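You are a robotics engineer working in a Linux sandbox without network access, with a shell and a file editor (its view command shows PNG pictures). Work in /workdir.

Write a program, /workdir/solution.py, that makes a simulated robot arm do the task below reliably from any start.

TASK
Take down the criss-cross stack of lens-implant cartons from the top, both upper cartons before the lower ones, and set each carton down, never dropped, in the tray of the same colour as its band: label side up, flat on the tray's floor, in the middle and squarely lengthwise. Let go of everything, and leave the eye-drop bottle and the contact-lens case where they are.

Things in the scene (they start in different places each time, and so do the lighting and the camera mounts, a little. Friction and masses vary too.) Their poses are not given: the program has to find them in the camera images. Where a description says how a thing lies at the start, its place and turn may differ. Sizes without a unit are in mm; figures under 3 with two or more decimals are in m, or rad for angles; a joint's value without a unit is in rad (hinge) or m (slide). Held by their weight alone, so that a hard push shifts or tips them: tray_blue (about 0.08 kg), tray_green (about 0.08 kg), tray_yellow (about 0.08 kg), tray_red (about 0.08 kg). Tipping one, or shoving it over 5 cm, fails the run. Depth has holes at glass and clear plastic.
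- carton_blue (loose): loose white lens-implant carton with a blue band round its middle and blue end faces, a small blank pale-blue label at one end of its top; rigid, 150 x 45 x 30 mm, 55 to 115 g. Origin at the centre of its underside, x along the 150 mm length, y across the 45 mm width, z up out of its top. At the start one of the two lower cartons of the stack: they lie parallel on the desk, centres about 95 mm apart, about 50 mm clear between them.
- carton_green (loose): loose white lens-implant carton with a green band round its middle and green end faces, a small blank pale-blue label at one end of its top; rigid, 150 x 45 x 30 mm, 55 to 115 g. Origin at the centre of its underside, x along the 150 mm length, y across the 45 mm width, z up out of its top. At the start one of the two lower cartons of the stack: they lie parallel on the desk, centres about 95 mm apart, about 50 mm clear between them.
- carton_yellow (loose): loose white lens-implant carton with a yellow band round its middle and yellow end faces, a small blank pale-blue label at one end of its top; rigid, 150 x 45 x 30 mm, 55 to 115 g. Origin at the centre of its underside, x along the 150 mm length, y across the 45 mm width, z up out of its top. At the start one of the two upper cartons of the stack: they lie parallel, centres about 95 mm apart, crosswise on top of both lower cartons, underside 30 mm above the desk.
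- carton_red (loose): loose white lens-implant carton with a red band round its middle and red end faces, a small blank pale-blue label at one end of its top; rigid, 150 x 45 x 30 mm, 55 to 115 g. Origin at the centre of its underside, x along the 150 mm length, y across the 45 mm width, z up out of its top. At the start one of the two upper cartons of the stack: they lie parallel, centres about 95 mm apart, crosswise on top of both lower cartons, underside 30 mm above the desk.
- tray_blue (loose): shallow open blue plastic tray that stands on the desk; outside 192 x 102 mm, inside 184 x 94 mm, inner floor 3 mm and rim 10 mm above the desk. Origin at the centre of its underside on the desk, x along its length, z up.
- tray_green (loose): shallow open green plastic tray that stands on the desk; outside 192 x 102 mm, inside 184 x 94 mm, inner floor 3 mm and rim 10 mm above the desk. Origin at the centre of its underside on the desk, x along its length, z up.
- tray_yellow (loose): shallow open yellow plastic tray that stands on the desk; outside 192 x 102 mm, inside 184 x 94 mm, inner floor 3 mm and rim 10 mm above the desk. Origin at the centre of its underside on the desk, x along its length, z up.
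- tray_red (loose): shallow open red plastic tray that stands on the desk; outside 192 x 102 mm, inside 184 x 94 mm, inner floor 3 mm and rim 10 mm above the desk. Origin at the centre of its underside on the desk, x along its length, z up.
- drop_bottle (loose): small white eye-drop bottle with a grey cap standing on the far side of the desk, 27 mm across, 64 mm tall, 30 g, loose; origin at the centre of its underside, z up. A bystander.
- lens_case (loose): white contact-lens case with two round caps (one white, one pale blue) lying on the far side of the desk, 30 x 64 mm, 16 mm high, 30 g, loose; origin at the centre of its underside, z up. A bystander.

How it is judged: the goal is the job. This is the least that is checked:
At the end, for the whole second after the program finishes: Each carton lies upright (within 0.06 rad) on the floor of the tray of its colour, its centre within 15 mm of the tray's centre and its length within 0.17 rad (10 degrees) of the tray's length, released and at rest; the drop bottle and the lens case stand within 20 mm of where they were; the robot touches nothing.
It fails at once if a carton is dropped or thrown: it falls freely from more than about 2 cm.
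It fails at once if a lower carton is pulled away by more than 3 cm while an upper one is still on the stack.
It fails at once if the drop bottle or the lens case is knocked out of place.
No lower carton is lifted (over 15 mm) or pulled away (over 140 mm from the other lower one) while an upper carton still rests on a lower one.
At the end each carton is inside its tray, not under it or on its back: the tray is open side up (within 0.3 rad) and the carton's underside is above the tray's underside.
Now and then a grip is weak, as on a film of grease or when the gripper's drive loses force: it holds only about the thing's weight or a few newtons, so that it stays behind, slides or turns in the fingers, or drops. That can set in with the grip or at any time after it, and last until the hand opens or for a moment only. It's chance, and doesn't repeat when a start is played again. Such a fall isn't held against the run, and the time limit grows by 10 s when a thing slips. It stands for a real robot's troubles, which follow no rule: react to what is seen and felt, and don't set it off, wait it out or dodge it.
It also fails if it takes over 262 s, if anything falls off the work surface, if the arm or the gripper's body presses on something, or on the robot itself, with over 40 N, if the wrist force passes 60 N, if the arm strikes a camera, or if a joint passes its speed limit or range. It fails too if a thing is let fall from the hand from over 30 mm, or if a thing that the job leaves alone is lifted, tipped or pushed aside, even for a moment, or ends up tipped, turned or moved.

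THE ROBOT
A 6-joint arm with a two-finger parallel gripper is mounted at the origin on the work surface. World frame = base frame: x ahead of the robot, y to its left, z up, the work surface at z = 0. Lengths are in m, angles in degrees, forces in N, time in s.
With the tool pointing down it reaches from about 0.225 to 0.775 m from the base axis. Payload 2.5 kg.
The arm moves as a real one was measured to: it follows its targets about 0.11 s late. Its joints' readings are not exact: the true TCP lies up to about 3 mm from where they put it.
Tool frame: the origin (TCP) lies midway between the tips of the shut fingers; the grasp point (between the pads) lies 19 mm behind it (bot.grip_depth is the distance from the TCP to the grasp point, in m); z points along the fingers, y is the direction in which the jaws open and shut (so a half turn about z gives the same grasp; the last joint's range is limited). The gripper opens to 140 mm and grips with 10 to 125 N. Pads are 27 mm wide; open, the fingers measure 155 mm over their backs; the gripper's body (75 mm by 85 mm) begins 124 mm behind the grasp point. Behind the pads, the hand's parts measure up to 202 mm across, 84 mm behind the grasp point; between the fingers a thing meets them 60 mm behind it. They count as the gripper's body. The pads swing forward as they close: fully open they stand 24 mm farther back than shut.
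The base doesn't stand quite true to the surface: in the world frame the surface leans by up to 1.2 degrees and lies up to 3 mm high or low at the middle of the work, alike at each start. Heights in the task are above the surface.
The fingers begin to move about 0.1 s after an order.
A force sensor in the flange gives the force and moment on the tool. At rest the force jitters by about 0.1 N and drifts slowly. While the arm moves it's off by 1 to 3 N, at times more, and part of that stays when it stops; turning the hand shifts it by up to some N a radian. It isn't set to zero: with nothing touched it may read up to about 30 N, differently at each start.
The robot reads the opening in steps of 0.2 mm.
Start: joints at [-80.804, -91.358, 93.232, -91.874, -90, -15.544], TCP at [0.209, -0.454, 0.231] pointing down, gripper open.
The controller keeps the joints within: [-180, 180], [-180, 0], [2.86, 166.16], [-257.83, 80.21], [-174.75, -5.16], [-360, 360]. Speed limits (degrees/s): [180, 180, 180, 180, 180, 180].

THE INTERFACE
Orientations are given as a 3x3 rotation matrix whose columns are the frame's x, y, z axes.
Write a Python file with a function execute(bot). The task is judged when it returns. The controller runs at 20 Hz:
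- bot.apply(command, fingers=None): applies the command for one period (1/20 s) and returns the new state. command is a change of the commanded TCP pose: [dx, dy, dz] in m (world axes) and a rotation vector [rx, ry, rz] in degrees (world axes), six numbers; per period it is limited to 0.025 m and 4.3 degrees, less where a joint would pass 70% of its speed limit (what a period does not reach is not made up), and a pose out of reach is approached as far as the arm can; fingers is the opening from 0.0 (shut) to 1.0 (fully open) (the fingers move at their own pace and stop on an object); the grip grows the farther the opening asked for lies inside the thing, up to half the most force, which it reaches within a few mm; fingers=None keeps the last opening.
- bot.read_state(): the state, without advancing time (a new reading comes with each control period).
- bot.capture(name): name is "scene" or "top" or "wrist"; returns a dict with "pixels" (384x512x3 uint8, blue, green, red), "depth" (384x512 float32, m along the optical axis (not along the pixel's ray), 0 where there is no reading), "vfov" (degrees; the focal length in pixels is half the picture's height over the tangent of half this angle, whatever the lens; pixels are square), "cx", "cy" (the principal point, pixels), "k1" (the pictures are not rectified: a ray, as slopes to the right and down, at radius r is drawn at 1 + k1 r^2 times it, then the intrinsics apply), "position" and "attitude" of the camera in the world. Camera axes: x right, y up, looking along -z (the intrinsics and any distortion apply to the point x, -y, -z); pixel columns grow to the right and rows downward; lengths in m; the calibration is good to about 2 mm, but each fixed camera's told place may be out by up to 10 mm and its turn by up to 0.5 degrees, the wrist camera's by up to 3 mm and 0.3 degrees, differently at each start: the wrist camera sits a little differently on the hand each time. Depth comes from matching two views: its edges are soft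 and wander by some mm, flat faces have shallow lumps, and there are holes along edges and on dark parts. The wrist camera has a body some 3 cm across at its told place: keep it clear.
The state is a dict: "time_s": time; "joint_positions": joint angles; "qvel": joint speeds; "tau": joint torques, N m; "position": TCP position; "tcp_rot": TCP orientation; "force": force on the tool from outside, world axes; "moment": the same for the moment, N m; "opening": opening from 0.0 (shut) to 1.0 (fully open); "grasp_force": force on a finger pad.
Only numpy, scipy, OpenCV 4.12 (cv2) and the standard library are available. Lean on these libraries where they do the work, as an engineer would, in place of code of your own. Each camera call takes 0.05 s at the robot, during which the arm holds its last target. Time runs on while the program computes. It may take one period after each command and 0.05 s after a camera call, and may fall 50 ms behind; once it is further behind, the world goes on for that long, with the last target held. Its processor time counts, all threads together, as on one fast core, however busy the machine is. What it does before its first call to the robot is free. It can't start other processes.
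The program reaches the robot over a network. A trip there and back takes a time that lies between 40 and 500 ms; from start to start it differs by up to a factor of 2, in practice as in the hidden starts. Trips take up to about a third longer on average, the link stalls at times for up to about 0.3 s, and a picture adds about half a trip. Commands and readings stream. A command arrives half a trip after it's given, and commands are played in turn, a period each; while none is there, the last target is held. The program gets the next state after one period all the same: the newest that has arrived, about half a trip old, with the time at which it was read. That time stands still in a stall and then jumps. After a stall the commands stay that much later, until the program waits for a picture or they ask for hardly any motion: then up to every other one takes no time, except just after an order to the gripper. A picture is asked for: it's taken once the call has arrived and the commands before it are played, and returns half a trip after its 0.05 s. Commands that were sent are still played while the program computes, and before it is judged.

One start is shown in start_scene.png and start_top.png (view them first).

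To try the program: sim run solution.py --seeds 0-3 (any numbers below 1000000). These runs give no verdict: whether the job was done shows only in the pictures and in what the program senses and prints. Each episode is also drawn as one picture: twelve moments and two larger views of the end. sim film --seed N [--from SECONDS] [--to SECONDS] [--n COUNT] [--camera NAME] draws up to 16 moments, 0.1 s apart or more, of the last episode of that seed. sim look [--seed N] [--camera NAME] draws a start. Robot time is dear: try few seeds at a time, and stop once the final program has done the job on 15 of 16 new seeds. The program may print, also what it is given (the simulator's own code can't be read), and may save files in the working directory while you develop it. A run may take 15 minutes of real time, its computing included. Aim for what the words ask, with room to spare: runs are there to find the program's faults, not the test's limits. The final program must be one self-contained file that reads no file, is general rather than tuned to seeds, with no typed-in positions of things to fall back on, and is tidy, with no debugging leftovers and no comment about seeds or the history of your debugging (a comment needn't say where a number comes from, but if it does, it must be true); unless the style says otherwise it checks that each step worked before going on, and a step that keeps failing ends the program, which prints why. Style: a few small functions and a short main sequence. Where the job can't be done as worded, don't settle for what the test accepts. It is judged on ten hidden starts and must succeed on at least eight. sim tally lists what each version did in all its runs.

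View /workdir/start_scene.png

View /workdir/start_top.png

```bash
cd /workdir; ls -la; sim --help; sim run --help; nproc; python3 -V
```

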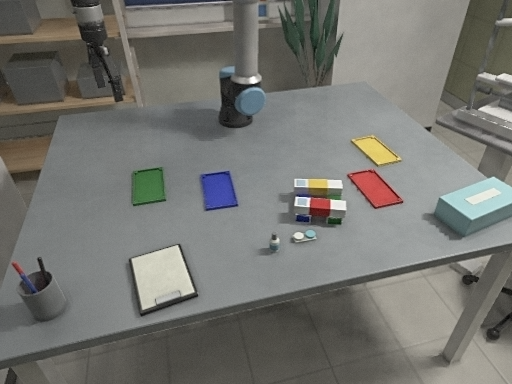

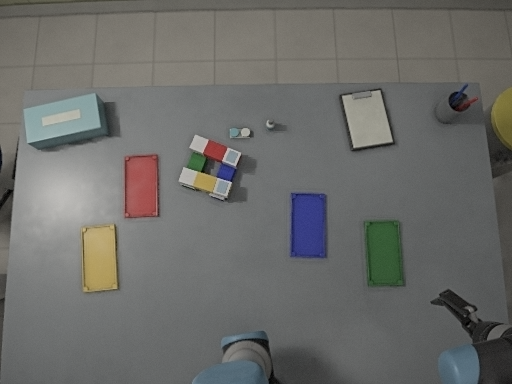

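```text
total 504
drwxr-xr-x  3 agent agent   4096 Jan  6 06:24 .
drwxr-xr-x 23 root  root    4096 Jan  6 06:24 ..
drwxr-xr-x  2 agent agent   4096 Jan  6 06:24 pics
-rw-r--r--  1 agent agent 266249 Jan  1  1970 start_scene.png
-rw-r--r--  1 agent agent 230069 Jan  1  1970 start_top.png
usage: sim [-h] {run,look,film,tally} ...

positional arguments:
  {run,look,film,tally}

options:
  -h, --help            show this help message and exit
usage: sim run [-h] [--seeds SEEDS] [--film] program

positional arguments:
  program

options:
  -h, --help     show this help message and exit
  --seeds SEEDS
  --film
4
Python 3.13.15
```

```bash
cd /workdir; sim look --help; sim film --help; for s in 1 2 3 4 5 6; do sim look --seed $s --camera top; done; sim look --seed 1 --camera wrist; ls pics
```

```text
usage: sim look [-h] [--seed SEED] [--camera CAMERA]

options:
  -h, --help       show this help message and exit
  --seed SEED
  --camera CAMERA
usage: sim film [-h] [--seed SEED] [--from START] [--to STOP] [--n N]
                [--camera CAMERA]

options:
  -h, --help       show this help message and exit
  --seed SEED
  --from START
  --to STOP
  --n N
  --camera CAMERA
picture: /workdir/pics/look_1.png
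picture: /workdir/pics/look_2.png
picture: /workdir/pics/look_3.png
picture: /workdir/pics/look_4.png
picture: /workdir/pics/look_5.png
picture: /workdir/pics/look_6.png
picture: /workdir/pics/look_7.png
look_1.png
look_2.png
look_3.png
look_4.png
look_5.png
look_6.png
look_7.png
```

```bash
cd /workdir; python3 -c "
import cv2,numpy as np
im=[cv2.imread(f'pics/look_{i}.png') for i in range(1,8)]
print([i.shape for i in im])
cv2.imwrite('m.png',np.vstack([np.hstack(im[:3]),np.hstack(im[3:6])]))"
```

View /workdir/m.png

View /workdir/pics/look_7.png

```text
[(384, 512, 3), (384, 512, 3), (384, 512, 3), (384, 512, 3), (384, 512, 3), (384, 512, 3), (384, 512, 3)]
```

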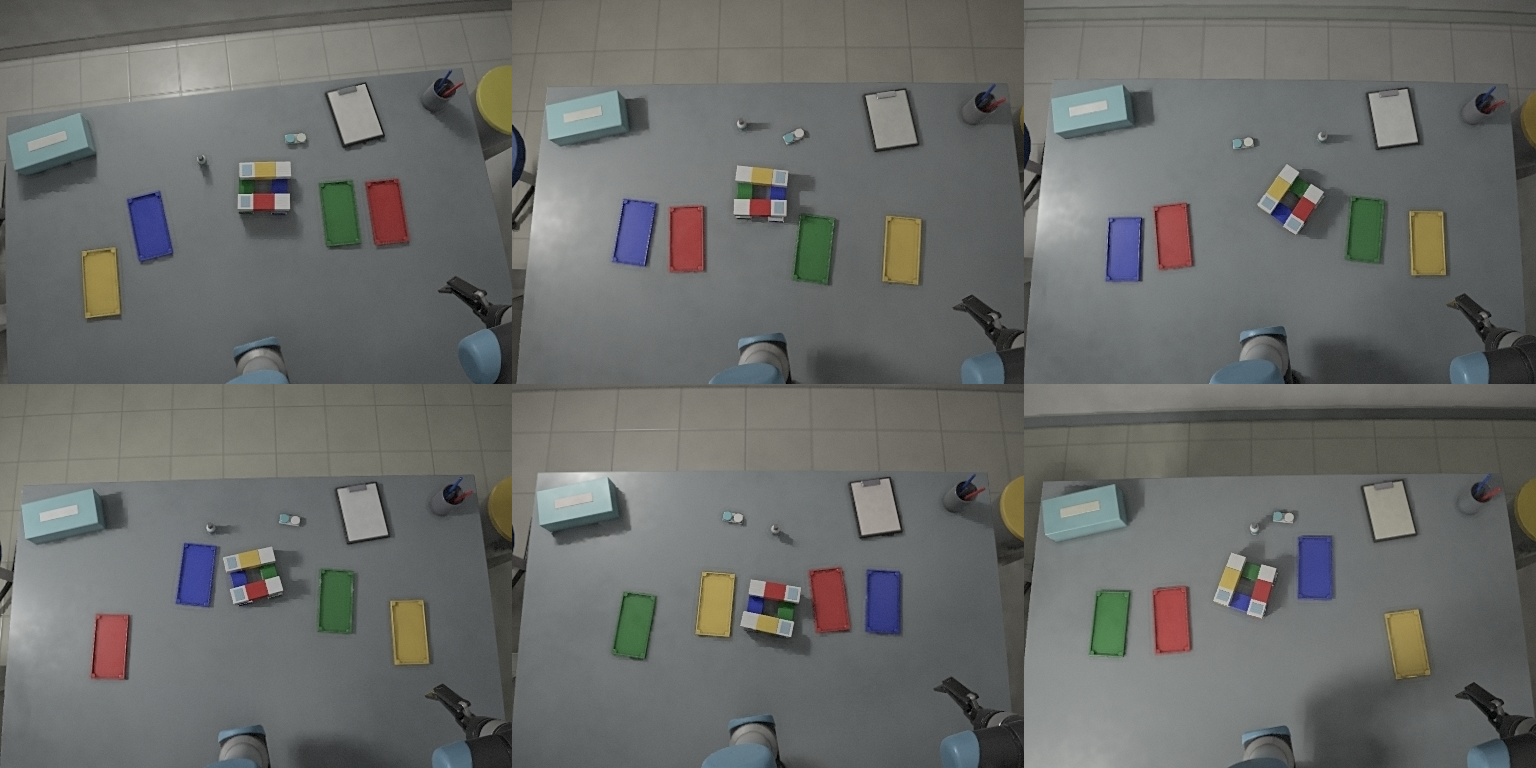

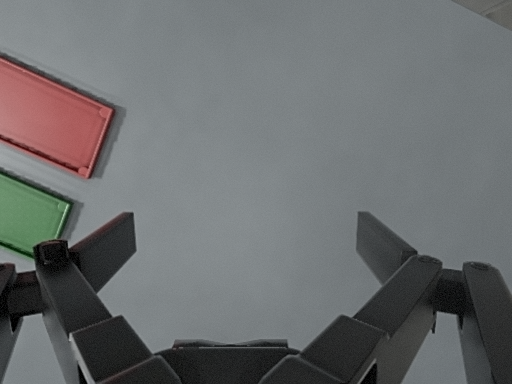

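```bash
cd /workdir; mkdir -p data; cat > ex1.py <<'E'
import numpy as np, pickle, cv2, time
from scipy.spatial.transform import Rotation as Ro
np.set_printoptions(precision=4,suppress=True,linewidth=160)
def execute(bot):
    D={}
    s=bot.read_state(); print(s, bot.grip_depth)
    for n in ('top','scene','wrist'):
        D[n]=(bot.capture(n),bot.read_state()); print(n,{k:v for k,v in D[n][0].items() if k not in('pixels','depth')},bot.read_state()['time_s'])
    P=np.array(s['position']);R=np.array(s['tcp_rot'])
    log=[]
    def go(p,r,f=None,v=0.3):
        nonlocal P,R
        d=np.array(p)-P; rv=Ro.from_matrix(r@R.T).as_rotvec(degrees=True)
        n=int(max(np.linalg.norm(d)/v*20*1.5,np.linalg.norm(rv)/3*1.5,4))
        u=np.linspace(0,1,n+1);u=np.diff(3*u**2-2*u**3)
        for a in u: log.append(bot.apply(np.r_[d*a,rv*a],f))
        for a in range(20): log.append(bot.apply(np.zeros(6),f))
        P=np.array(p);R=r; s=log[-1]
        print(s['time_s'],s['position']-P,Ro.from_matrix(s['tcp_rot']@R.T).as_rotvec(degrees=True),s['joint_positions'],s['force'],s['opening'])
    R0=R.copy()
    def Y(a): return Ro.from_euler('z',a,degrees=True).as_matrix()@R0
    go([0.35,-0.3,0.25],Y(25));D['a']=(bot.capture('wrist'),bot.read_state())
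    go([0.45,0,0.25],Y(65));D['b']=(bot.capture('wrist'),bot.read_state())
    go([0.5,0,0.16],Y(65),0.5);D['c']=(bot.capture('wrist'),bot.read_state())
    go([0.5,0,0.16],Y(155),0.33);D['d']=(bot.capture('wrist'),bot.read_state())
    go([0.4,0.3,0.2],Y(115),0.0);D['e']=(bot.capture('wrist'),bot.read_state())
    D['top2']=(bot.capture('top'),bot.read_state())
    D['log']=log
    pickle.dump(D,open(f'data/ex1_{int(time.time()*1000)}.pkl','wb'))
E
sim run ex1.py --seeds 1-2; ls data
```

```text
seed 1: ran (19.32 s)
  peaks (forces smoothed over 0.04 s; joint_speed as a share of its limit): {'wrist_N': 1.88, 'joint_speed': 0.41}
  printed:
    {'time_s': 0.0, 'joint_positions': array([-80.8042, -91.3581,  93.2317, -91.8738, -90.0002, -15.5441]), 'qvel': array([-0.029 ,  0.0092, -0.0447,  0.0085,  0.046 ,  0.0293]), 'tau': array([  0.2342, -22.8354, -23.6572,  -2.6584,   0.0467,   0.0369]), 'position': array([ 0.2093, -0.4541,  0.2312]), 'tcp_rot': array([[ 0.4185, -0.9082, -0.    ],
           [-0.9082, -0.4185, -0.    ],
           [ 0.    ,  0.    , -1.    ]]), 'force': array([ 1.2363, -9.2193, -4.0086]), 'moment': array([0.0249, 0.0066, 0.0023]), 'grasp_force': 0.0, 'opening': 0.9995571428571428} 0.0188
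    top {'vfov': 48.966409720327626, 'cx': 255.42133282020987, 'cy': 191.51520013904596, 'k1': -0.06498443826047531, 'position': array([0.3495, 0.0235, 1.2461]), 'attitude': array([[-0.1157,  0.9732, -0.199 ],
           [-0.9933, -0.1126,  0.0266],
           [ 0.0034,  0.2007,  0.9796]])} 0.4667
    scene {'vfov': 53.401011825545375, 'cx': 267.0108431387979, 'cy': 195.5193182607708, 'k1': 0.03535647011074566, 'position': array([ 1.5046, -0.2642,  0.7815]), 'attitude': array([[ 0.2864, -0.5965,  0.7498],
           [ 0.9579,  0.1954, -0.2104],
           [-0.021 ,  0.7785,  0.6273]])} 1.1167
    wrist {'vfov': 60.66245731576836, 'cx': 256.8483444965584, 'cy': 188.92252037525793, 'k1': 0.019343915318526233, 'position': array([ 0.2322, -0.5179,  0.4559]), 'attitude': array([[-0.9083,  0.4096,  0.0848],
           [-0.4183, -0.8893, -0.1847],
           [-0.0002, -0.2032,  0.9791]])} 1.7583
    3.8333 [ 0.  0. -0.] [ 0.0004 -0.0006 -0.    ] [-57.5004 -96.8688  95.5659 -88.6973 -89.9995 -17.2403] [ 3.7253 -6.2654 -4.3624] 0.9995571428571428
    7.0917 [-0.  0. -0.] [0.0002 0.0007 0.0009] [-17.3235 -98.4261  96.8984 -88.4718 -90.0002 -17.0643] [ 4.18   -2.0671 -3.9056] 0.9995571428571428
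    9.2833 [ 0.  0. -0.] [ 0.     -0.      0.0009] [ -15.5448  -90.1556  102.5494 -102.394   -90.0002  -15.2856] [ 3.7449 -1.8608 -3.7756] 0.5003714285714286
    13.15 [ 0. -0. -0.] [-0.0004  0.0001 -0.0009] [ -15.5455  -90.1556  102.5494 -102.394   -90.0002 -105.2844] [-4.5243  3.1043 -3.8215] 0.3296285714285714
    16.4417 [ 0.  0. -0.] [ 0.0002 -0.0006  0.0002] [ 21.325  -91.0522  97.5069 -96.4556 -90.0002 -28.415 ] [ 0.5469  1.9778 -3.9365] 0.0
seed 2: ran (21.09 s)
  peaks (forces smoothed over 0.04 s; joint_speed as a share of its limit): {'wrist_N': 2.22, 'joint_speed': 0.41}
  printed:
    {'time_s': 0.0, 'joint_positions': array([-80.8036, -91.3581,  93.2324, -91.8738, -90.0002, -15.5434]), 'qvel': array([-0.035 , -0.0211,  0.0275,  0.028 ,  0.0226, -0.0487]), 'tau': array([  0.2258, -22.8704, -23.6784,  -2.6651,   0.0065,  -0.0286]), 'position': array([ 0.2093, -0.4541,  0.2312]), 'tcp_rot': array([[ 0.4185, -0.9082, -0.    ],
           [-0.9082, -0.4185,  0.    ],
           [-0.    ,  0.    , -1.    ]]), 'force': array([ -0.3861,  -3.2049, -13.4067]), 'moment': array([ 0.0914, -0.1971,  0.0454]), 'grasp_force': 0.0, 'opening': 0.9995571428571428} 0.0188
    top {'vfov': 48.966409720327626, 'cx': 255.42133282020987, 'cy': 191.51520013904596, 'k1': -0.06498443826047531, 'position': array([ 0.3509, -0.007 ,  1.2521]), 'attitude': array([[ 0.0016,  0.9807, -0.1957],
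           [-0.9997, -0.0028, -0.0224],
           [-0.0225,  0.1957,  0.9804]])} 0.575
    scene {'vfov': 53.401011825545375, 'cx': 267.0108431387979, 'cy': 195.5193182607708, 'k1': 0.03535647011074566, 'position': array([ 1.49  , -0.2567,  0.7754]), 'attitude': array([[ 0.2806, -0.5826,  0.7628],
           [ 0.9598,  0.1619, -0.2295],
           [ 0.0102,  0.7965,  0.6046]])} 1.425
    wrist {'vfov': 60.66245731576836, 'cx': 256.8483444965584, 'cy': 188.92252037525793, 'k1': 0.019343915318526233, 'position': array([ 0.2322, -0.5179,  0.4559]), 'attitude': array([[-0.9083,  0.4096,  0.0848],
           [-0.4183, -0.8893, -0.1847],
           [-0.0002, -0.2032,  0.9791]])} 2.3
    4.275 [-0. -0.  0.] [-0.0011 -0.0007  0.0014] [-57.5004 -96.8695  95.5659 -88.6973 -90.0002 -17.2417] [  0.0889  -2.9659 -13.0126] 0.9995571428571428
    7.7167 [-0. -0. -0.] [0.0002 0.0007 0.0009] [-17.3249 -98.4261  96.8984 -88.4711 -90.0002 -17.0657] [ -0.8953  -1.1638 -13.8348] 0.9995571428571428
    10.075 [-0.0001  0.      0.    ] [0.0035 0.0126 0.0009] [ -15.5469  -90.157   102.5459 -102.3754  -90.0002  -15.2877] [ -0.788   -1.2958 -13.8771] 0.5003714285714286
    14.3083 [-0. -0.  0.] [ 0.0001 -0.0007 -0.0016] [ -15.5462  -90.157   102.5494 -102.3933  -90.0002 -105.2844] [ -3.7747  -0.3791 -13.8074] 0.3296285714285714
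    17.8417 [-0. -0. -0.] [-0.0004  0.0014  0.0057] [ 21.3243 -91.0528  97.5089 -96.4542 -90.0002 -28.4212] [ -2.3942  -0.0788 -13.326 ] 0.0
seed 1 drawn, picture: /workdir/pics/film_2_1.png
seed 2 drawn, picture: /workdir/pics/film_2_2.png
2 run
ex1_1799216741675.pkl
ex1_1799216743726.pkl
```

```bash
cd /workdir; cat > v.py <<'E'
import pickle,glob,cv2,numpy as np
D=pickle.load(open(sorted(glob.glob('data/ex1*'))[0],'rb'))
rows=[]
for ks in (('top','b','c'),('d','e','top2')):
    rows.append(np.hstack([D[k][0]['pixels'] for k in ks]))
    o=[]
    for k in ks:
        d=D[k][0]['depth'];m=np.median(d[d>0])
        v=cv2.applyColorMap(np.clip((d-m)/0.2*255+128,0,255).astype(np.uint8),cv2.COLORMAP_TURBO);v[d==0]=0;o.append(v)
    rows.append(np.hstack(o))
cv2.imwrite('m.png',np.vstack(rows))
for k in 'abcde':
    c,s=D[k];print(s['tcp_rot'].T@(c['position']-s['position']),s['tcp_rot'].T@c['attitude'])
print(np.diff([s['time_s'] for s in D['log']])[:120].round(2))
E
python3 v.py
```

View /workdir/m.png

View /workdir/pics/film_2_1.png

```text
[ 0.06748255  0.00586802 -0.22475181] [[-2.06543933e-04  9.79133584e-01  2.03217574e-01]
 [ 9.99999951e-01  1.54573945e-04  2.71607323e-04]
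 [ 2.34527709e-04  2.03217620e-01 -9.79133568e-01]]
[ 0.06748646  0.00586856 -0.224742  ] [[-1.98725932e-04  9.79128944e-01  2.03239935e-01]
 [ 9.99999951e-01  1.45530025e-04  2.76684119e-04]
 [ 2.41331916e-04  2.03239980e-01 -9.79128925e-01]]
[ 0.06748323  0.00587364 -0.22474125] [[-2.22878583e-04  9.79128875e-01  2.03240245e-01]
 [ 9.99999946e-01  1.69206143e-04  2.81459757e-04]
 [ 2.41195877e-04  2.03240296e-01 -9.79128860e-01]]
[ 0.0674869   0.00586968 -0.22474182] [[-2.02410867e-04  9.79130423e-01  2.03232805e-01]
 [ 9.99999951e-01  1.49539517e-04  2.75507522e-04]
 [ 2.39366461e-04  2.03232851e-01 -9.79130405e-01]]
[ 0.06748306  0.00587229 -0.22474341] [[-2.09880362e-04  9.79129054e-01  2.03239394e-01]
 [ 9.99999949e-01  1.56344689e-04  2.79467097e-04]
 [ 2.41858954e-04  2.03239442e-01 -9.79129037e-01]]
[0.05 0.05 0.18 0.02 0.05 0.05 0.05 0.08 0.05 0.04 0.   0.02 0.05 0.05
 0.14 0.05 0.05 0.05 0.05 0.02 0.04 0.05 0.05 0.08 0.05 0.04 0.05 0.05
 0.05 0.06 0.05 0.05 0.02 0.04 0.05 0.05 0.07 0.05 0.05 0.77 0.05 0.09
 0.05 0.05 0.05 0.05 0.06 0.05 0.05 0.03 0.   0.03 0.05 0.05 0.03 0.03
 0.05 0.05 0.16 0.05 0.05 0.05 0.07 0.05 0.05 0.03 0.03 0.05 0.05 0.08
 0.05 0.05 0.05 0.05 0.05 0.05 0.05 0.05 0.06 0.05 0.05 0.03 0.05 0.05
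 0.05 0.06 0.05 0.05 0.01 0.04 0.76 0.03 0.05 0.05 0.08 0.05 0.05 0.03
 0.04 0.05 0.05 0.05 0.05 0.05 0.06 0.05 0.05 0.07 0.05 0.05 0.07 0.05
 0.05 0.02 0.05 0.05 0.05 0.06 0.05 0.05]
```

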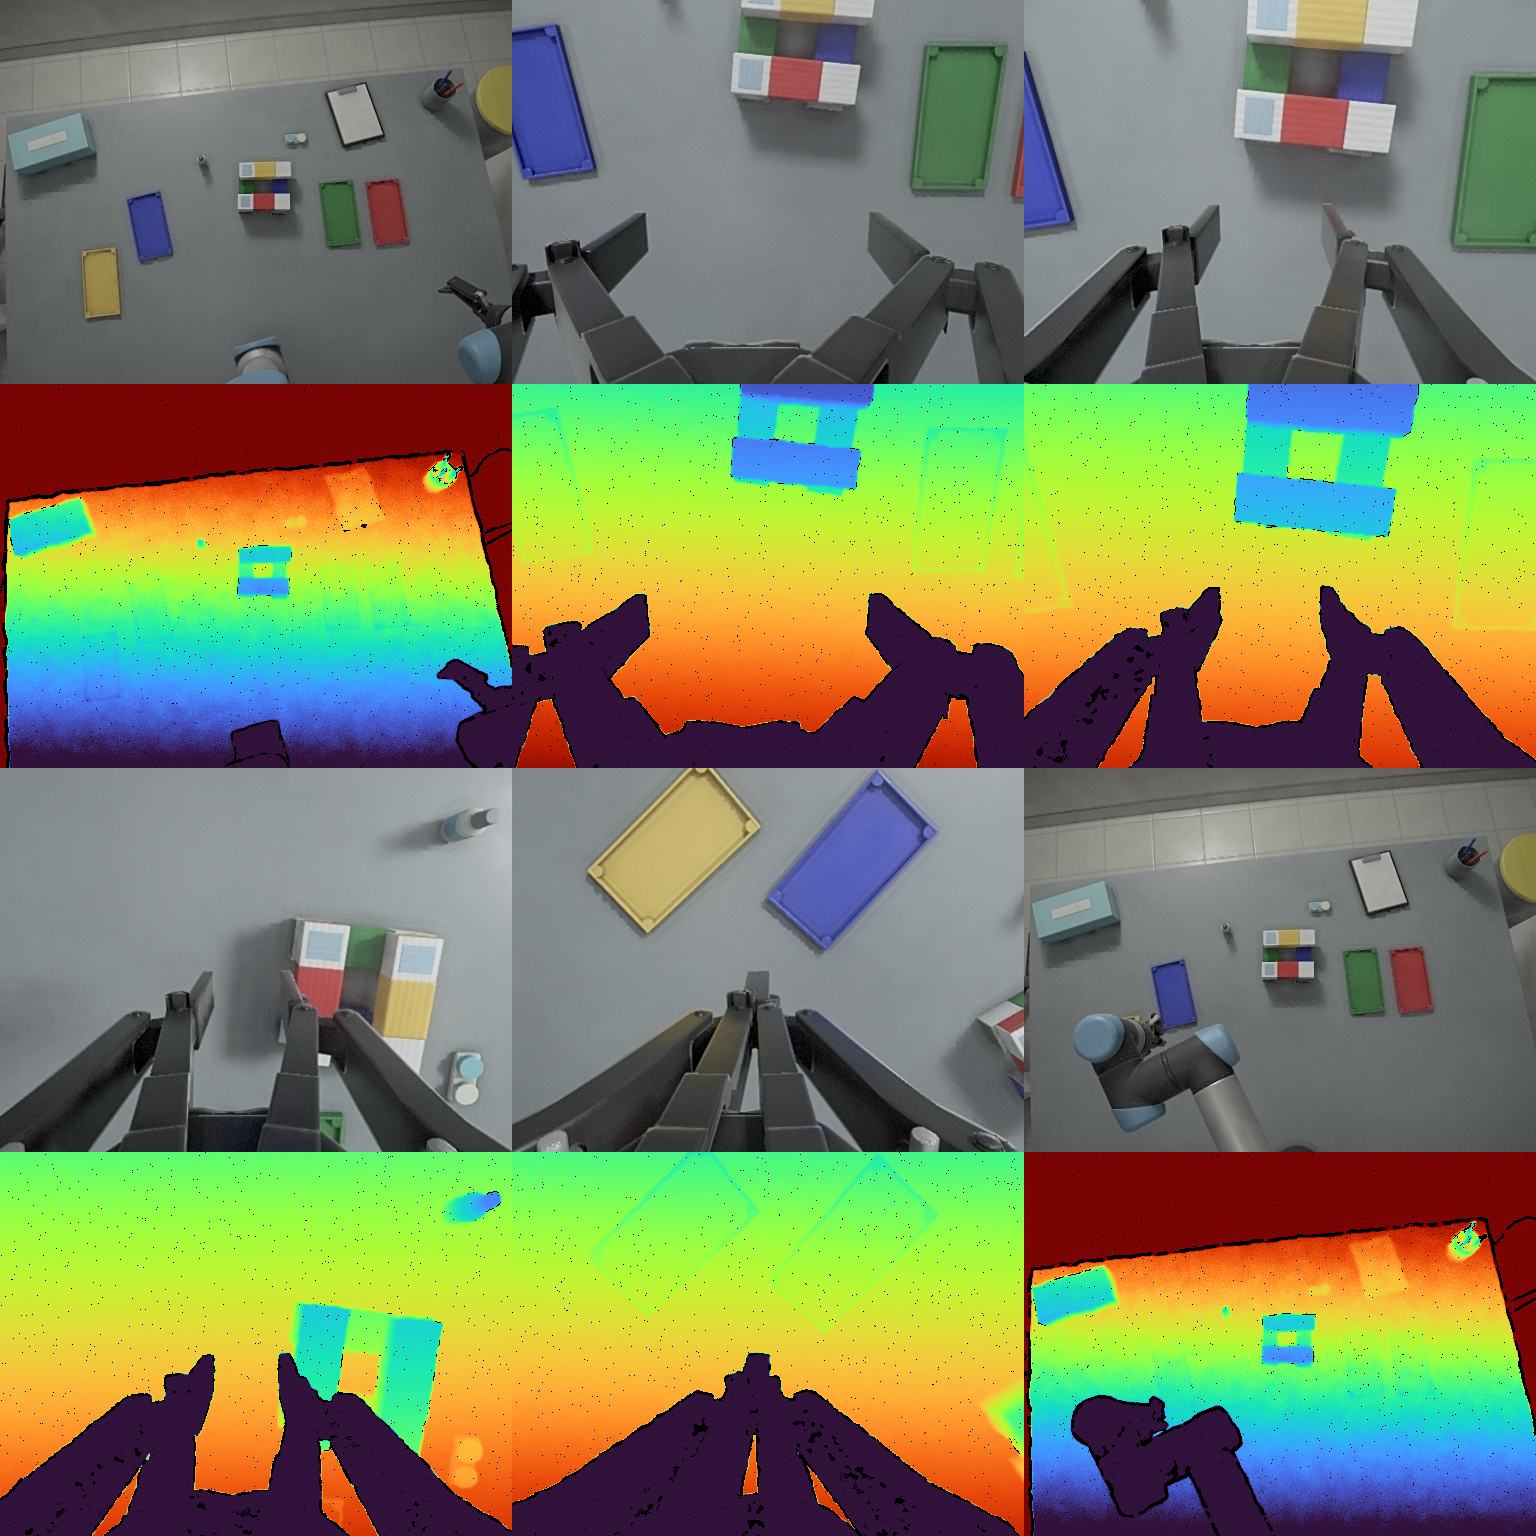

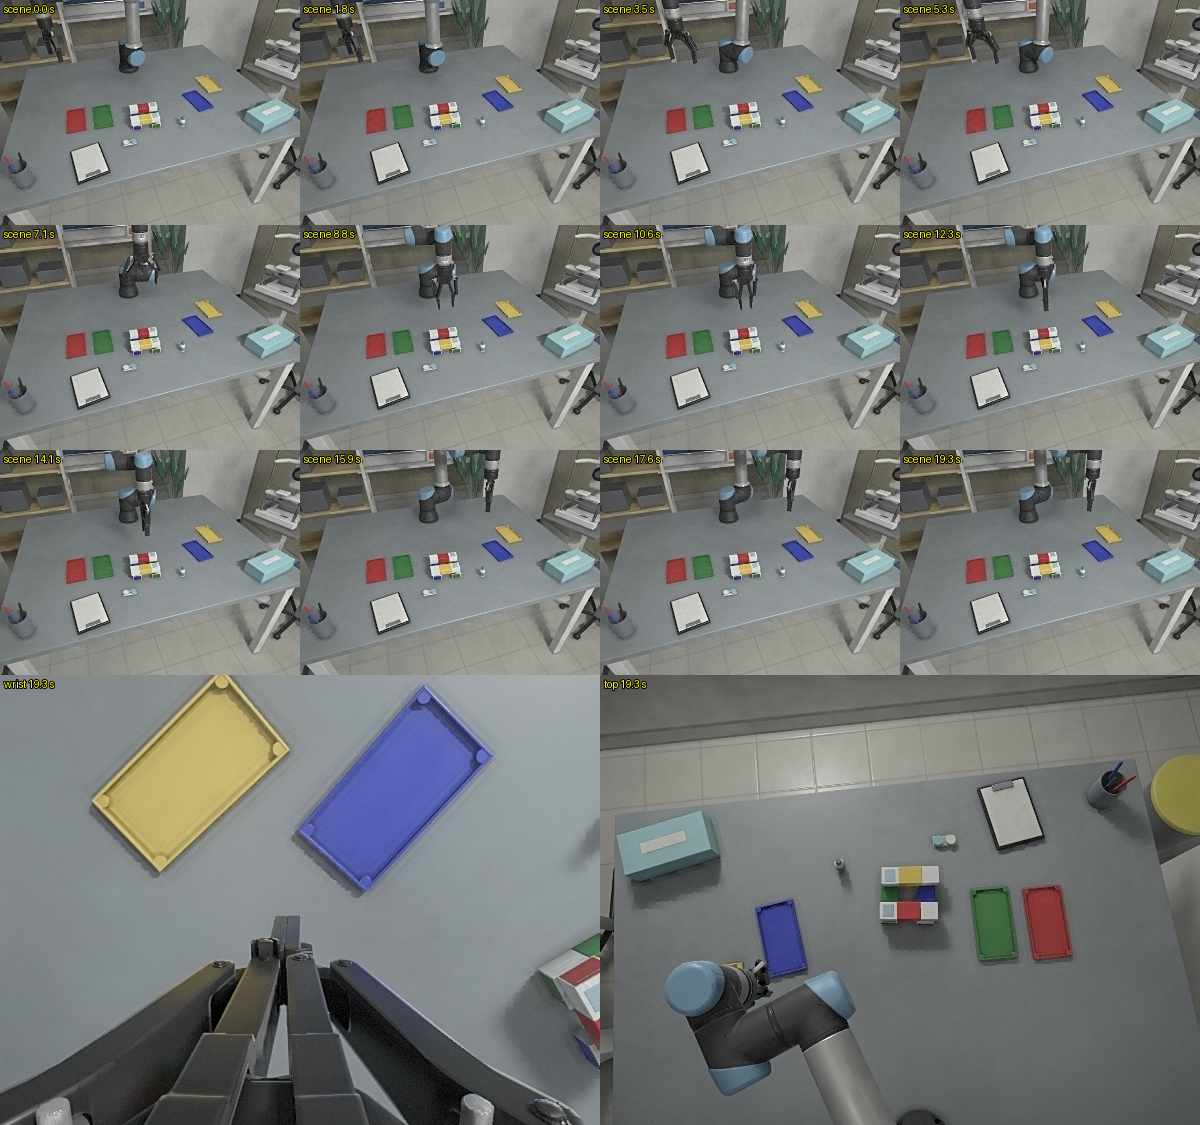

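```bash
cd /workdir; cat > v.py <<'E'
import pickle,glob,cv2,numpy as np
np.set_printoptions(precision=4,suppress=True,linewidth=160)
im=cv2.imread('m.png')
rows=[]
for i in range(1,7):
    a=cv2.imread(f'pics/look_{i}.png');h=cv2.cvtColor(a,cv2.COLOR_BGR2HSV)
    m=(h[...,1]>70)&(h[...,2]>30);m[:130]=0;m[320:]=0;m[:,:60]=0;m[:,450:]=0
    o=[]
    for lo,hi in((170,190),(12,40),(45,85),(108,135)):
        H=h[...,0].astype(int);H=np.where(H<11,H+180,H);k=m&(H>=lo)&(H<=hi)
        o.append([np.percentile(x[k],[3,50,97]).astype(int).tolist() for x in (H,h[...,1],h[...,2])])
    print(o)
for f in sorted(glob.glob('data/ex1*')):
  D=pickle.load(open(f,'rb'))
  for k in 'cde':
    h=cv2.cvtColor(D[k][0]['pixels'],cv2.COLOR_BGR2HSV);rows.append(np.vstack([h[...,1],h[...,2]]))
  h=cv2.cvtColor(D['c'][0]['pixels'],cv2.COLOR_BGR2HSV)
  print(h[115,235],h[125,345],h[120,290],h[20,305],h[70,245],h[70,340],h[180,100],h[150,490])
cv2.imwrite('m.png',np.hstack(rows[:3]))
E
python3 v.py
```

View /workdir/m.png

```text
[[[180, 180, 181], [82, 154, 166], [74, 125, 142]], [[23, 23, 24], [77, 131, 142], [76, 150, 166]], [[60, 60, 62], [75, 102, 127], [51, 95, 102]], [[116, 117, 118], [87, 147, 171], [63, 132, 141]]]
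[[[180, 181, 181], [81, 143, 162], [78, 150, 158]], [[22, 23, 24], [76, 131, 145], [80, 146, 168]], [[59, 60, 61], [77, 102, 118], [58, 97, 104]], [[117, 118, 118], [81, 118, 165], [65, 155, 164]]]
[[[180, 180, 181], [84, 133, 160], [75, 154, 163]], [[23, 23, 25], [75, 131, 152], [71, 142, 169]], [[60, 61, 62], [77, 100, 122], [53, 96, 101]], [[116, 117, 118], [81, 119, 188], [57, 157, 168]]]
[[[180, 180, 181], [84, 126, 164], [63, 158, 167]], [[23, 23, 24], [75, 131, 146], [71, 142, 166]], [[60, 61, 62], [77, 97, 118], [58, 96, 101]], [[116, 117, 118], [83, 148, 168], [78, 145, 154]]]
[[[180, 180, 181], [86, 148, 160], [75, 134, 143]], [[23, 23, 24], [78, 126, 140], [59, 166, 173]], [[59, 60, 62], [76, 94, 131], [47, 109, 116]], [[116, 117, 118], [83, 141, 171], [69, 121, 132]]]
[[[180, 181, 181], [83, 141, 150], [92, 161, 170]], [[22, 23, 24], [76, 124, 133], [78, 144, 179]], [[58, 60, 61], [75, 95, 111], [62, 123, 133]], [[116, 117, 118], [82, 137, 143], [90, 135, 145]]]
[102  41 192] [ 75   3 193] [  0 126 184] [ 24 111 199] [ 62  77 100] [119 105 114] [ 97  15 155] [ 62  99 132]
[113  31 142] [100  14 160] [107  18  97] [100  14 164] [ 23  24 223] [100  14 112] [103  10 171] [101  13 153]
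```

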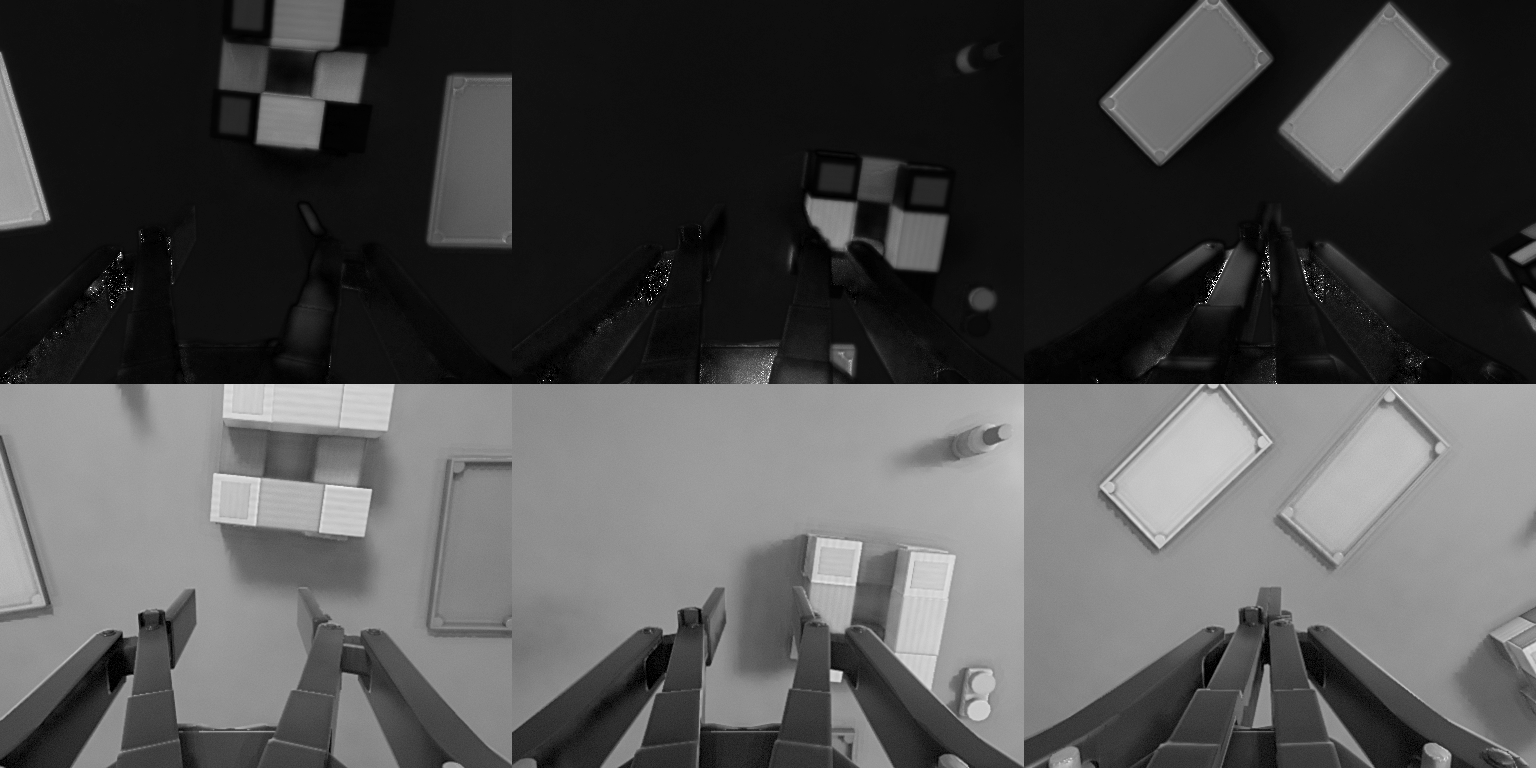

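```bash
cd /workdir; cat > perc.py <<'E'
from collections import namedtuple
from functools import lru_cache

import cv2
import numpy as np
from scipy.spatial.transform import Rotation

HUES = {"red": 0, "yellow": 23, "green": 61, "blue": 118}   # OpenCV hue, 0..180
LENGTH, WIDTH, HEIGHT = 0.150, 0.045, 0.030                 # carton
TRAY_SIZE, TRAY_FLOOR = (0.192, 0.102), 0.003
X, Y, Z = np.eye(3)

Pose = namedtuple("Pose", "p R")
Carton = namedtuple("Carton", "p R width label_up")         # p, R: its uppermost long face


class StepFailed(Exception):
    """A step did not have the effect it should have."""


def unit(v):
    return v / np.linalg.norm(v)


def frame(along, up):
    """Rotation with z = up and x as near to `along` as possible."""
    y = unit(np.cross(up, along))
    return np.column_stack([np.cross(y, up), y, up])


def fit_plane(points, tolerances):
    """Point and upward normal of a plane, refitted to the inliers of each tolerance in turn."""
    inliers = points
    for tolerance in tolerances:
        centre = inliers.mean(0)
        normal = np.linalg.eigh(np.cov(inliers.T))[1][:, 0]
        inliers = points[np.abs((points - centre) @ normal) < tolerance]
        if len(inliers) < 10:
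            raise StepFailed("no flat surface in view")
    return centre, normal * np.sign(normal[2])


def fit_rectangle(points, origin, normal):
    """Pose (x along the length, away from the robot) and size of the box round points in a plane."""
    R = frame(X, normal)
    centre, size, angle = cv2.minAreaRect(((points - origin) @ R[:, :2]).astype(np.float32))
    angle = np.radians(angle + 90 * (size[0] < size[1]))
    along = R[:, :2] @ [np.cos(angle), np.sin(angle)]
    pose = Pose(origin + R[:, :2] @ centre, frame(along * np.copysign(1, along[0]), normal))
    return pose, np.sort(size)[::-1]


def blobs(mask):
    """Connected parts of a mask, largest first, without specks and thin fringes."""
    mask = cv2.morphologyEx(mask.astype(np.uint8), cv2.MORPH_OPEN, np.ones((3, 3)))
    _, labels, stats, _ = cv2.connectedComponentsWithStats(mask, connectivity=4)
    areas = stats[1:, cv2.CC_STAT_AREA]
    return [labels == i + 1 for i in np.argsort(-areas)[:4] if areas[i] >= 40]


@lru_cache
def camera_rays(shape, vfov, cx, cy, k1):
    """Ray of each pixel in camera axes, at unit depth."""
    f = shape[0] / 2 / np.tan(np.radians(vfov) / 2)
    pixels = np.dstack(np.indices(shape)[::-1]).reshape(-1, 1, 2).astype(np.float32)
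    K = np.array([[f, 0, cx], [0, f, cy], [0, 0, 1]])
    slopes = cv2.undistortPoints(pixels, K, np.array([k1, 0, 0, 0])).reshape(*shape, 2)
    return np.dstack([slopes[..., 0], -slopes[..., 1], -np.ones(shape)])


class View:
    """One picture as world points, with their colours and their heights above the desk."""

    def __init__(self, shot):
        depth = cv2.medianBlur(shot["depth"], 3)
        self.eye = np.asarray(shot["position"])
        self.rays = camera_rays(depth.shape, shot["vfov"], shot["cx"], shot["cy"], shot["k1"]) \
            @ np.transpose(shot["attitude"])
        self.points = self.eye + self.rays * depth[..., None]
        self.hue, self.saturation, self.value = cv2.split(cv2.cvtColor(shot["pixels"], cv2.COLOR_BGR2HSV))
        self.valid = (depth > 0) & (np.hypot(self.points[..., 0], self.points[..., 1]) < 0.9)
        self.coloured = (self.saturation > 50) & (self.value > 35)
        bare = self.valid & ~self.coloured & (np.abs(self.points[..., 2]) < 0.025)
        self.desk, self.up = fit_plane(self.points[bare][::7], (0.01, 0.005, 0.003, 0.003))
        self.height = (self.points - self.desk) @ self.up

    def with_colour(self, colour):
        off = np.abs((self.hue.astype(int) - HUES[colour] + 90) % 180 - 90)
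        return self.valid & self.coloured & (off <= 9)

    def near(self, place, radius):
        return np.hypot(self.points[..., 0] - place[0], self.points[..., 1] - place[1]) < radius

    def on_plane(self, mask, origin, normal):
        """Where the masked pixels' rays meet a plane: sharper at edges than their depth."""
        rays = self.rays[mask]
        return self.eye + rays * ((origin - self.eye) @ normal / (rays @ normal))[:, None]


def find_tray(view, colour):
    """Pose of the middle of a tray's floor."""
    parts = blobs(view.with_colour(colour) & (np.abs(view.height) < 0.016))
    mask = np.zeros_like(view.valid)
    for part in parts:                      # a carton lying across a tray cuts it in two
        if part.sum() > 0.2 * parts[0].sum():
            mask |= part
    if mask.any():
        mid_wall = view.desk + 0.007 * view.up
        pose, size = fit_rectangle(view.on_plane(mask, mid_wall, view.up), mid_wall, view.up)
        if DEBUG: print('tray', colour, size)
        if np.abs(size - TRAY_SIZE).max() < 0.015:
            return Pose(pose.p + (TRAY_FLOOR - 0.007) * view.up, pose.R)
    raise StepFailed(f"cannot make out the {colour} tray")


def find_band(view, colour):
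    """Mask of the part of a carton's band that faces upward."""
    normals = np.cross(cv2.Sobel(view.points, -1, 0, 1, ksize=5), cv2.Sobel(view.points, -1, 1, 0, ksize=5))
    upward = normals @ view.up > 0.65 * np.linalg.norm(normals, axis=2)
    parts = blobs(view.with_colour(colour) & upward & (view.height > 0.02) & (view.height < 0.25))
    if not parts:
        raise StepFailed(f"cannot see the {colour} carton")
    return parts[0]


def find_carton(view, colour):
    """The carton's uppermost face: the band gives its plane, the white ends its direction."""
    middle, normal = fit_plane(view.points[find_band(view, colour)], (0.004, 0.002, 0.002))
    white = view.valid & (view.value > 90) & ~(view.coloured & (np.abs(view.hue.astype(int) - 102) > 7))
    flush = view.near(middle, 0.1) & (np.abs((view.points - middle) @ normal) < 0.006)
    R = frame(X, normal)
    ends = ((view.points[flush & white] - middle) @ R[:, :2])[::3]
    angles = np.radians(np.arange(0, 180, 3))
    along = ends @ [np.cos(angles), np.sin(angles)]
    inside = (np.abs(ends @ [-np.sin(angles), np.cos(angles)]) < WIDTH / 2) & (np.abs(along) < LENGTH / 2)
    best = angles[np.argmax((inside & (along > 0.03)).sum(0) * (inside & (along < -0.03)).sum(0))]
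    pose = Pose(middle, frame(R[:, :2] @ [np.cos(best), np.sin(best)], normal))
    for _ in range(2):
        local = np.abs((view.points - pose.p) @ pose.R)
        face = (white | view.with_colour(colour)) & (local < [LENGTH / 2 + 0.015, WIDTH / 2 + 0.006, 0.005]).all(2)
        face = blobs(face)[0]
        origin, normal = fit_plane(view.points[face], (0.002, 0.002))
        pose, size = fit_rectangle(view.on_plane(face, origin, normal), origin, normal)
    label = face & (np.abs(view.hue.astype(int) - 102) <= 9) & (view.saturation > 28) & (local[..., 0] > 0.035)
    if DEBUG: print('carton', colour, size, label.sum() / face.sum())
    if abs(size[0] - LENGTH) > 0.015 or not HEIGHT - 0.008 < size[1] < WIDTH + 0.012:
        raise StepFailed(f"cannot make out the whole {colour} carton")
    return Carton(*pose, size[1], label.sum() > 0.04 * face.sum())
DEBUG=True
E
cat > v.py <<'E'
import pickle,glob,time
from perc import *
np.set_printoptions(precision=4,suppress=True,linewidth=160)
for f in sorted(glob.glob('data/ex1*')):
  D=pickle.load(open(f,'rb'))
  for k in ['top']+list('abcde'):
    t=time.process_time();v=View(D[k][0]);print('==',k,v.up,v.desk[2]-(np.array([.5,0])-v.desk[:2])@v.up[:2],time.process_time()-t)
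    for c in HUES:
      for fn in (find_tray,find_carton):
        try:
          t=time.process_time();r=fn(v,c);print('   ',r.p,r.R[:,2],np.degrees(np.arctan2(r.R[1,0],r.R[0,0])).round(1),(r.p-v.desk)@v.up,time.process_time()-t)
        except (StepFailed,IndexError) as e: pass
E
python3 v.py
```

```text
== top [0.0036 0.0002 1.    ] -0.00393982170110949 0.05136664000000013
tray red [0.1992 0.1102]
    [ 0.497  -0.3949 -0.0008] [0.0036 0.0002 1.    ] -1.0 0.003 0.005279481000000086
carton red [0.1408 0.0448] 0.08260869565217391
    [ 0.5584 -0.0255  0.0543] [-0.0509  0.0212  0.9985] 81.6 0.05843560151026813 0.05914409799999998
tray yellow [0.2013 0.1112]
    [ 0.3861  0.4698 -0.0006] [0.0036 0.0002 1.    ] 1.0 0.0030000000000000005 0.004555682999999977
carton yellow [0.146  0.0449] 0.09172932330827067
    [ 0.6533 -0.0442  0.0553] [-0.0202 -0.0034  0.9998] 83.5 0.059825596080637464 0.05245284100000003
tray green [0.1943 0.1049]
    [ 0.508  -0.2521 -0.0009] [0.0036 0.0002 1.    ] -1.7 0.003 0.004892928000000074
carton green [0.0386 0.0368] 0.0
tray blue [0.2009 0.1095]
    [ 0.5355  0.3154 -0.0011] [0.0036 0.0002 1.    ] 7.6 0.003 0.006174396000000026
carton blue [0.0396 0.036 ] 0.0
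== a [0.0031 0.0078 1.    ] 0.004364918607486794 0.03886748600000001
tray red [0.1831 0.1066]
    [ 0.4974 -0.4046  0.0105] [0.0031 0.0078 1.    ] -0.3 0.0029999999999999983 0.00937616199999991
carton red [0.0669 0.0464] 0.0
tray green [0.1938 0.104 ]
    [ 0.5146 -0.2609  0.0094] [0.0031 0.0078 1.    ] -1.1 0.002999999999999999 0.00814844800000003
tray blue [0.1167 0.0343]
carton blue [0.0553 0.0315] 0.0
== b [0.0026 0.0083 1.    ] 0.00459166546641555 0.016473084999999887
tray red [0.1086 0.0164]
carton red [0.1507 0.0471] 0.12415210688591984
    [ 0.5659 -0.0371  0.0647] [-0.0024  0.0077  1.    ] 83.4 0.05995918315444659 0.05119637300000002
carton yellow [0.1489 0.0183] 0.03951527924130664
tray green [0.1942 0.1067]
    [ 0.5162 -0.2613  0.0097] [0.0026 0.0083 1.    ] -1.1 0.0029999999999999983 0.005429147999999939
carton green [0.0467 0.0432] 0.0
tray blue [0.1982 0.1101]
    [0.5385 0.3062 0.005 ] [0.0026 0.0083 1.    ] 8.0 0.002999999999999999 0.0054544899999999785
carton blue [0.0471 0.0456] 0.0
== c [0.0024 0.0083 1.    ] 0.004720349745800556 0.01656316499999999
carton red [0.15   0.0457] 0.12712440516655338
    [ 0.567  -0.0373  0.0649] [0.0026 0.006  1.    ] 84.4 0.06004159303679186 0.053779795999999935
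carton yellow [0.1511 0.0393] 0.11998321913019158
    [ 0.6519 -0.0517  0.0649] [-0.0044  0.0072  1.    ] 89.2 0.0601000669223543 0.054925617999999954
tray green [0.1952 0.0992]
    [ 0.5168 -0.2569  0.0098] [0.0024 0.0083 1.    ] -0.4 0.0029999999999999996 0.006060363999999874
carton green [0.0456 0.045 ] 0.0
tray blue [0.2008 0.0575]
carton blue [0.0484 0.0473] 0.0
== d [0.0027 0.0109 0.9999] 0.00468394441965594 0.020666299999999804
carton red [0.0944 0.0457] 0.02211027148054856
carton yellow [0.1374 0.0479] 0.14639725505146778
    [ 0.6599 -0.0474  0.0649] [0.0002 0.0122 0.9999] 84.7 0.06016582609153375 0.05138145899999991
tray green [0.0418 0.0272]
carton green [0.0465 0.045 ] 0.0
== e [0.002  0.0086 1.    ] 0.005071192816218621 0.023303676000000273
tray yellow [0.197  0.1057]
    [0.3892 0.4585 0.0044] [0.002  0.0086 1.    ] 1.2 0.0029999999999999996 0.00783923299999989
tray green [0.0179 0.0108]
tray blue [0.1981 0.1066]
    [0.5402 0.3052 0.0054] [0.002  0.0086 1.    ] 8.4 0.002999999999999999 0.007773332000000188
== top [0.0015 0.0052 1.    ] 0.004394413160458385 0.02475221300000019
tray red [0.1989 0.1097]
    [0.4589 0.2614 0.0061] [0.0015 0.0052 1.    ] 2.5 0.003000000000000001 0.005653764999999922
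carton red [0.1414 0.0433] 0.09302325581395349
    [0.5434 0.043  0.0644] [0.0268 0.0171 0.9995] 88.2 0.0603398119816691 0.06907952999999978
tray yellow [0.2006 0.1137]
    [ 0.4249 -0.3715  0.0094] [0.0015 0.0052 1.    ] -6.3 0.0030000000000000014 0.006385363000000144
carton yellow [0.1404 0.0429] 0.08206686930091185
    [0.6348 0.0331 0.0634] [ 0.0044 -0.01    0.9999] 83.7 0.0594114366048758 0.05887508600000002
tray green [0.1946 0.104 ]
    [ 0.4292 -0.1152  0.0081] [0.0015 0.0052 1.    ] -7.4 0.003000000000000002 0.005045223999999848
carton green [0.0449 0.0387] 0.0
tray blue [0.1972 0.109 ]
    [0.4775 0.4195 0.0053] [0.0015 0.0052 1.    ] -6.9 0.0030000000000000005 0.00535724900000023
carton blue [0.0387 0.0314] 0.0
== a [0.0042 0.0112 0.9999] 0.0038429536872322013 0.01983731699999991
tray yellow [0.1953 0.1065]
    [ 0.4181 -0.3729  0.0114] [0.0042 0.0112 0.9999] -5.6 0.003000000000000001 0.007028559000000101
tray green [0.1941 0.1049]
    [ 0.4211 -0.1171  0.0085] [0.0042 0.0112 0.9999] -7.2 0.0029999999999999996 0.005743556999999733
tray blue [0.0468 0.0131]
== b [0.0014 0.0115 0.9999] 0.005333572477843043 0.0196713169999998
tray red [0.1939 0.1085]
    [0.4497 0.256  0.0055] [0.0014 0.0115 0.9999] 2.5 0.0030000000000000005 0.005614994000000095
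carton red [0.1476 0.0445] 0.12249493357351948
    [0.536  0.0382 0.0647] [0.0018 0.0116 0.9999] 89.8 0.05987805829831007 0.05508086700000003
tray yellow [0.2029 0.0663]
carton yellow [0.1482 0.0471] 0.12560747663551403
    [0.6279 0.0344 0.0647] [-0.0011  0.0133  0.9999] 84.3 0.05997611101065867 0.05546449299999967
tray green [0.1938 0.1038]
    [ 0.4232 -0.1178  0.0098] [0.0014 0.0115 0.9999] -7.8 0.003000000000000003 0.005720145999999815
carton green [0.0507 0.0453] 0.0
carton blue [0.043  0.0419] 0.0
== c [0.0012 0.0115 0.9999] 0.005080545118437291 0.022890080999999896
tray red [0.1936 0.1096]
    [0.4499 0.256  0.0052] [0.0012 0.0115 0.9999] 2.5 0.003000000000000002 0.006923870999999693
carton red [0.1502 0.0448] 0.12443603551157037
    [0.5366 0.0391 0.0644] [0.001  0.0134 0.9999] 89.8 0.059820475392186226 0.0630763270000001
tray yellow [0.0391 0.0082]
carton yellow [0.1494 0.0471] 0.12593828190158465
    [0.6275 0.0344 0.0645] [0.0005 0.0121 0.9999] 83.5 0.05993840246467514 0.07186691599999984
tray green [0.1055 0.1046]
carton green [0.0529 0.0461] 0.0
carton blue [0.0458 0.0443] 0.0
== d [-0.0006  0.0095  1.    ] 0.005088477520975991 0.024584610999999867
carton red [0.1468 0.0461] 0.08096044328151454
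    [0.5391 0.0389 0.0645] [-0.0009  0.0104  0.9999] 88.8 0.05978658235858303 0.06725992600000019
carton yellow [0.1486 0.0478] 0.11168217808028894
    [0.6315 0.0345 0.0647] [-0.0033  0.0112  0.9999] 83.9 0.05986104297997088 0.07325049999999989
tray green [0.1066 0.0858]
carton green [0.0518 0.0443] 0.0
tray blue [0.037  0.0037]
carton blue [0.0471 0.0393] 0.0
== e [-0.0014  0.0096  1.    ] 0.006259289629898881 0.024655217999999923
tray red [0.1941 0.1071]
    [0.454  0.2572 0.0067] [-0.0014  0.0096  1.    ] 2.6 0.0029999999999999988 0.006961101999999997
carton red [0.15   0.0465] 0.0625305324865657
    [0.5386 0.0425 0.0657] [-0.0087  0.0126  0.9999] 89.1 0.05983387726759856 0.06474031999999985
tray green [0.1039 0.0583]
carton green [0.0564 0.0499] 0.0
tray blue [0.1957 0.1068]
    [0.4709 0.4155 0.0052] [-0.0014  0.0096  1.    ] -6.8 0.0029999999999999988 0.007305958999999973
```

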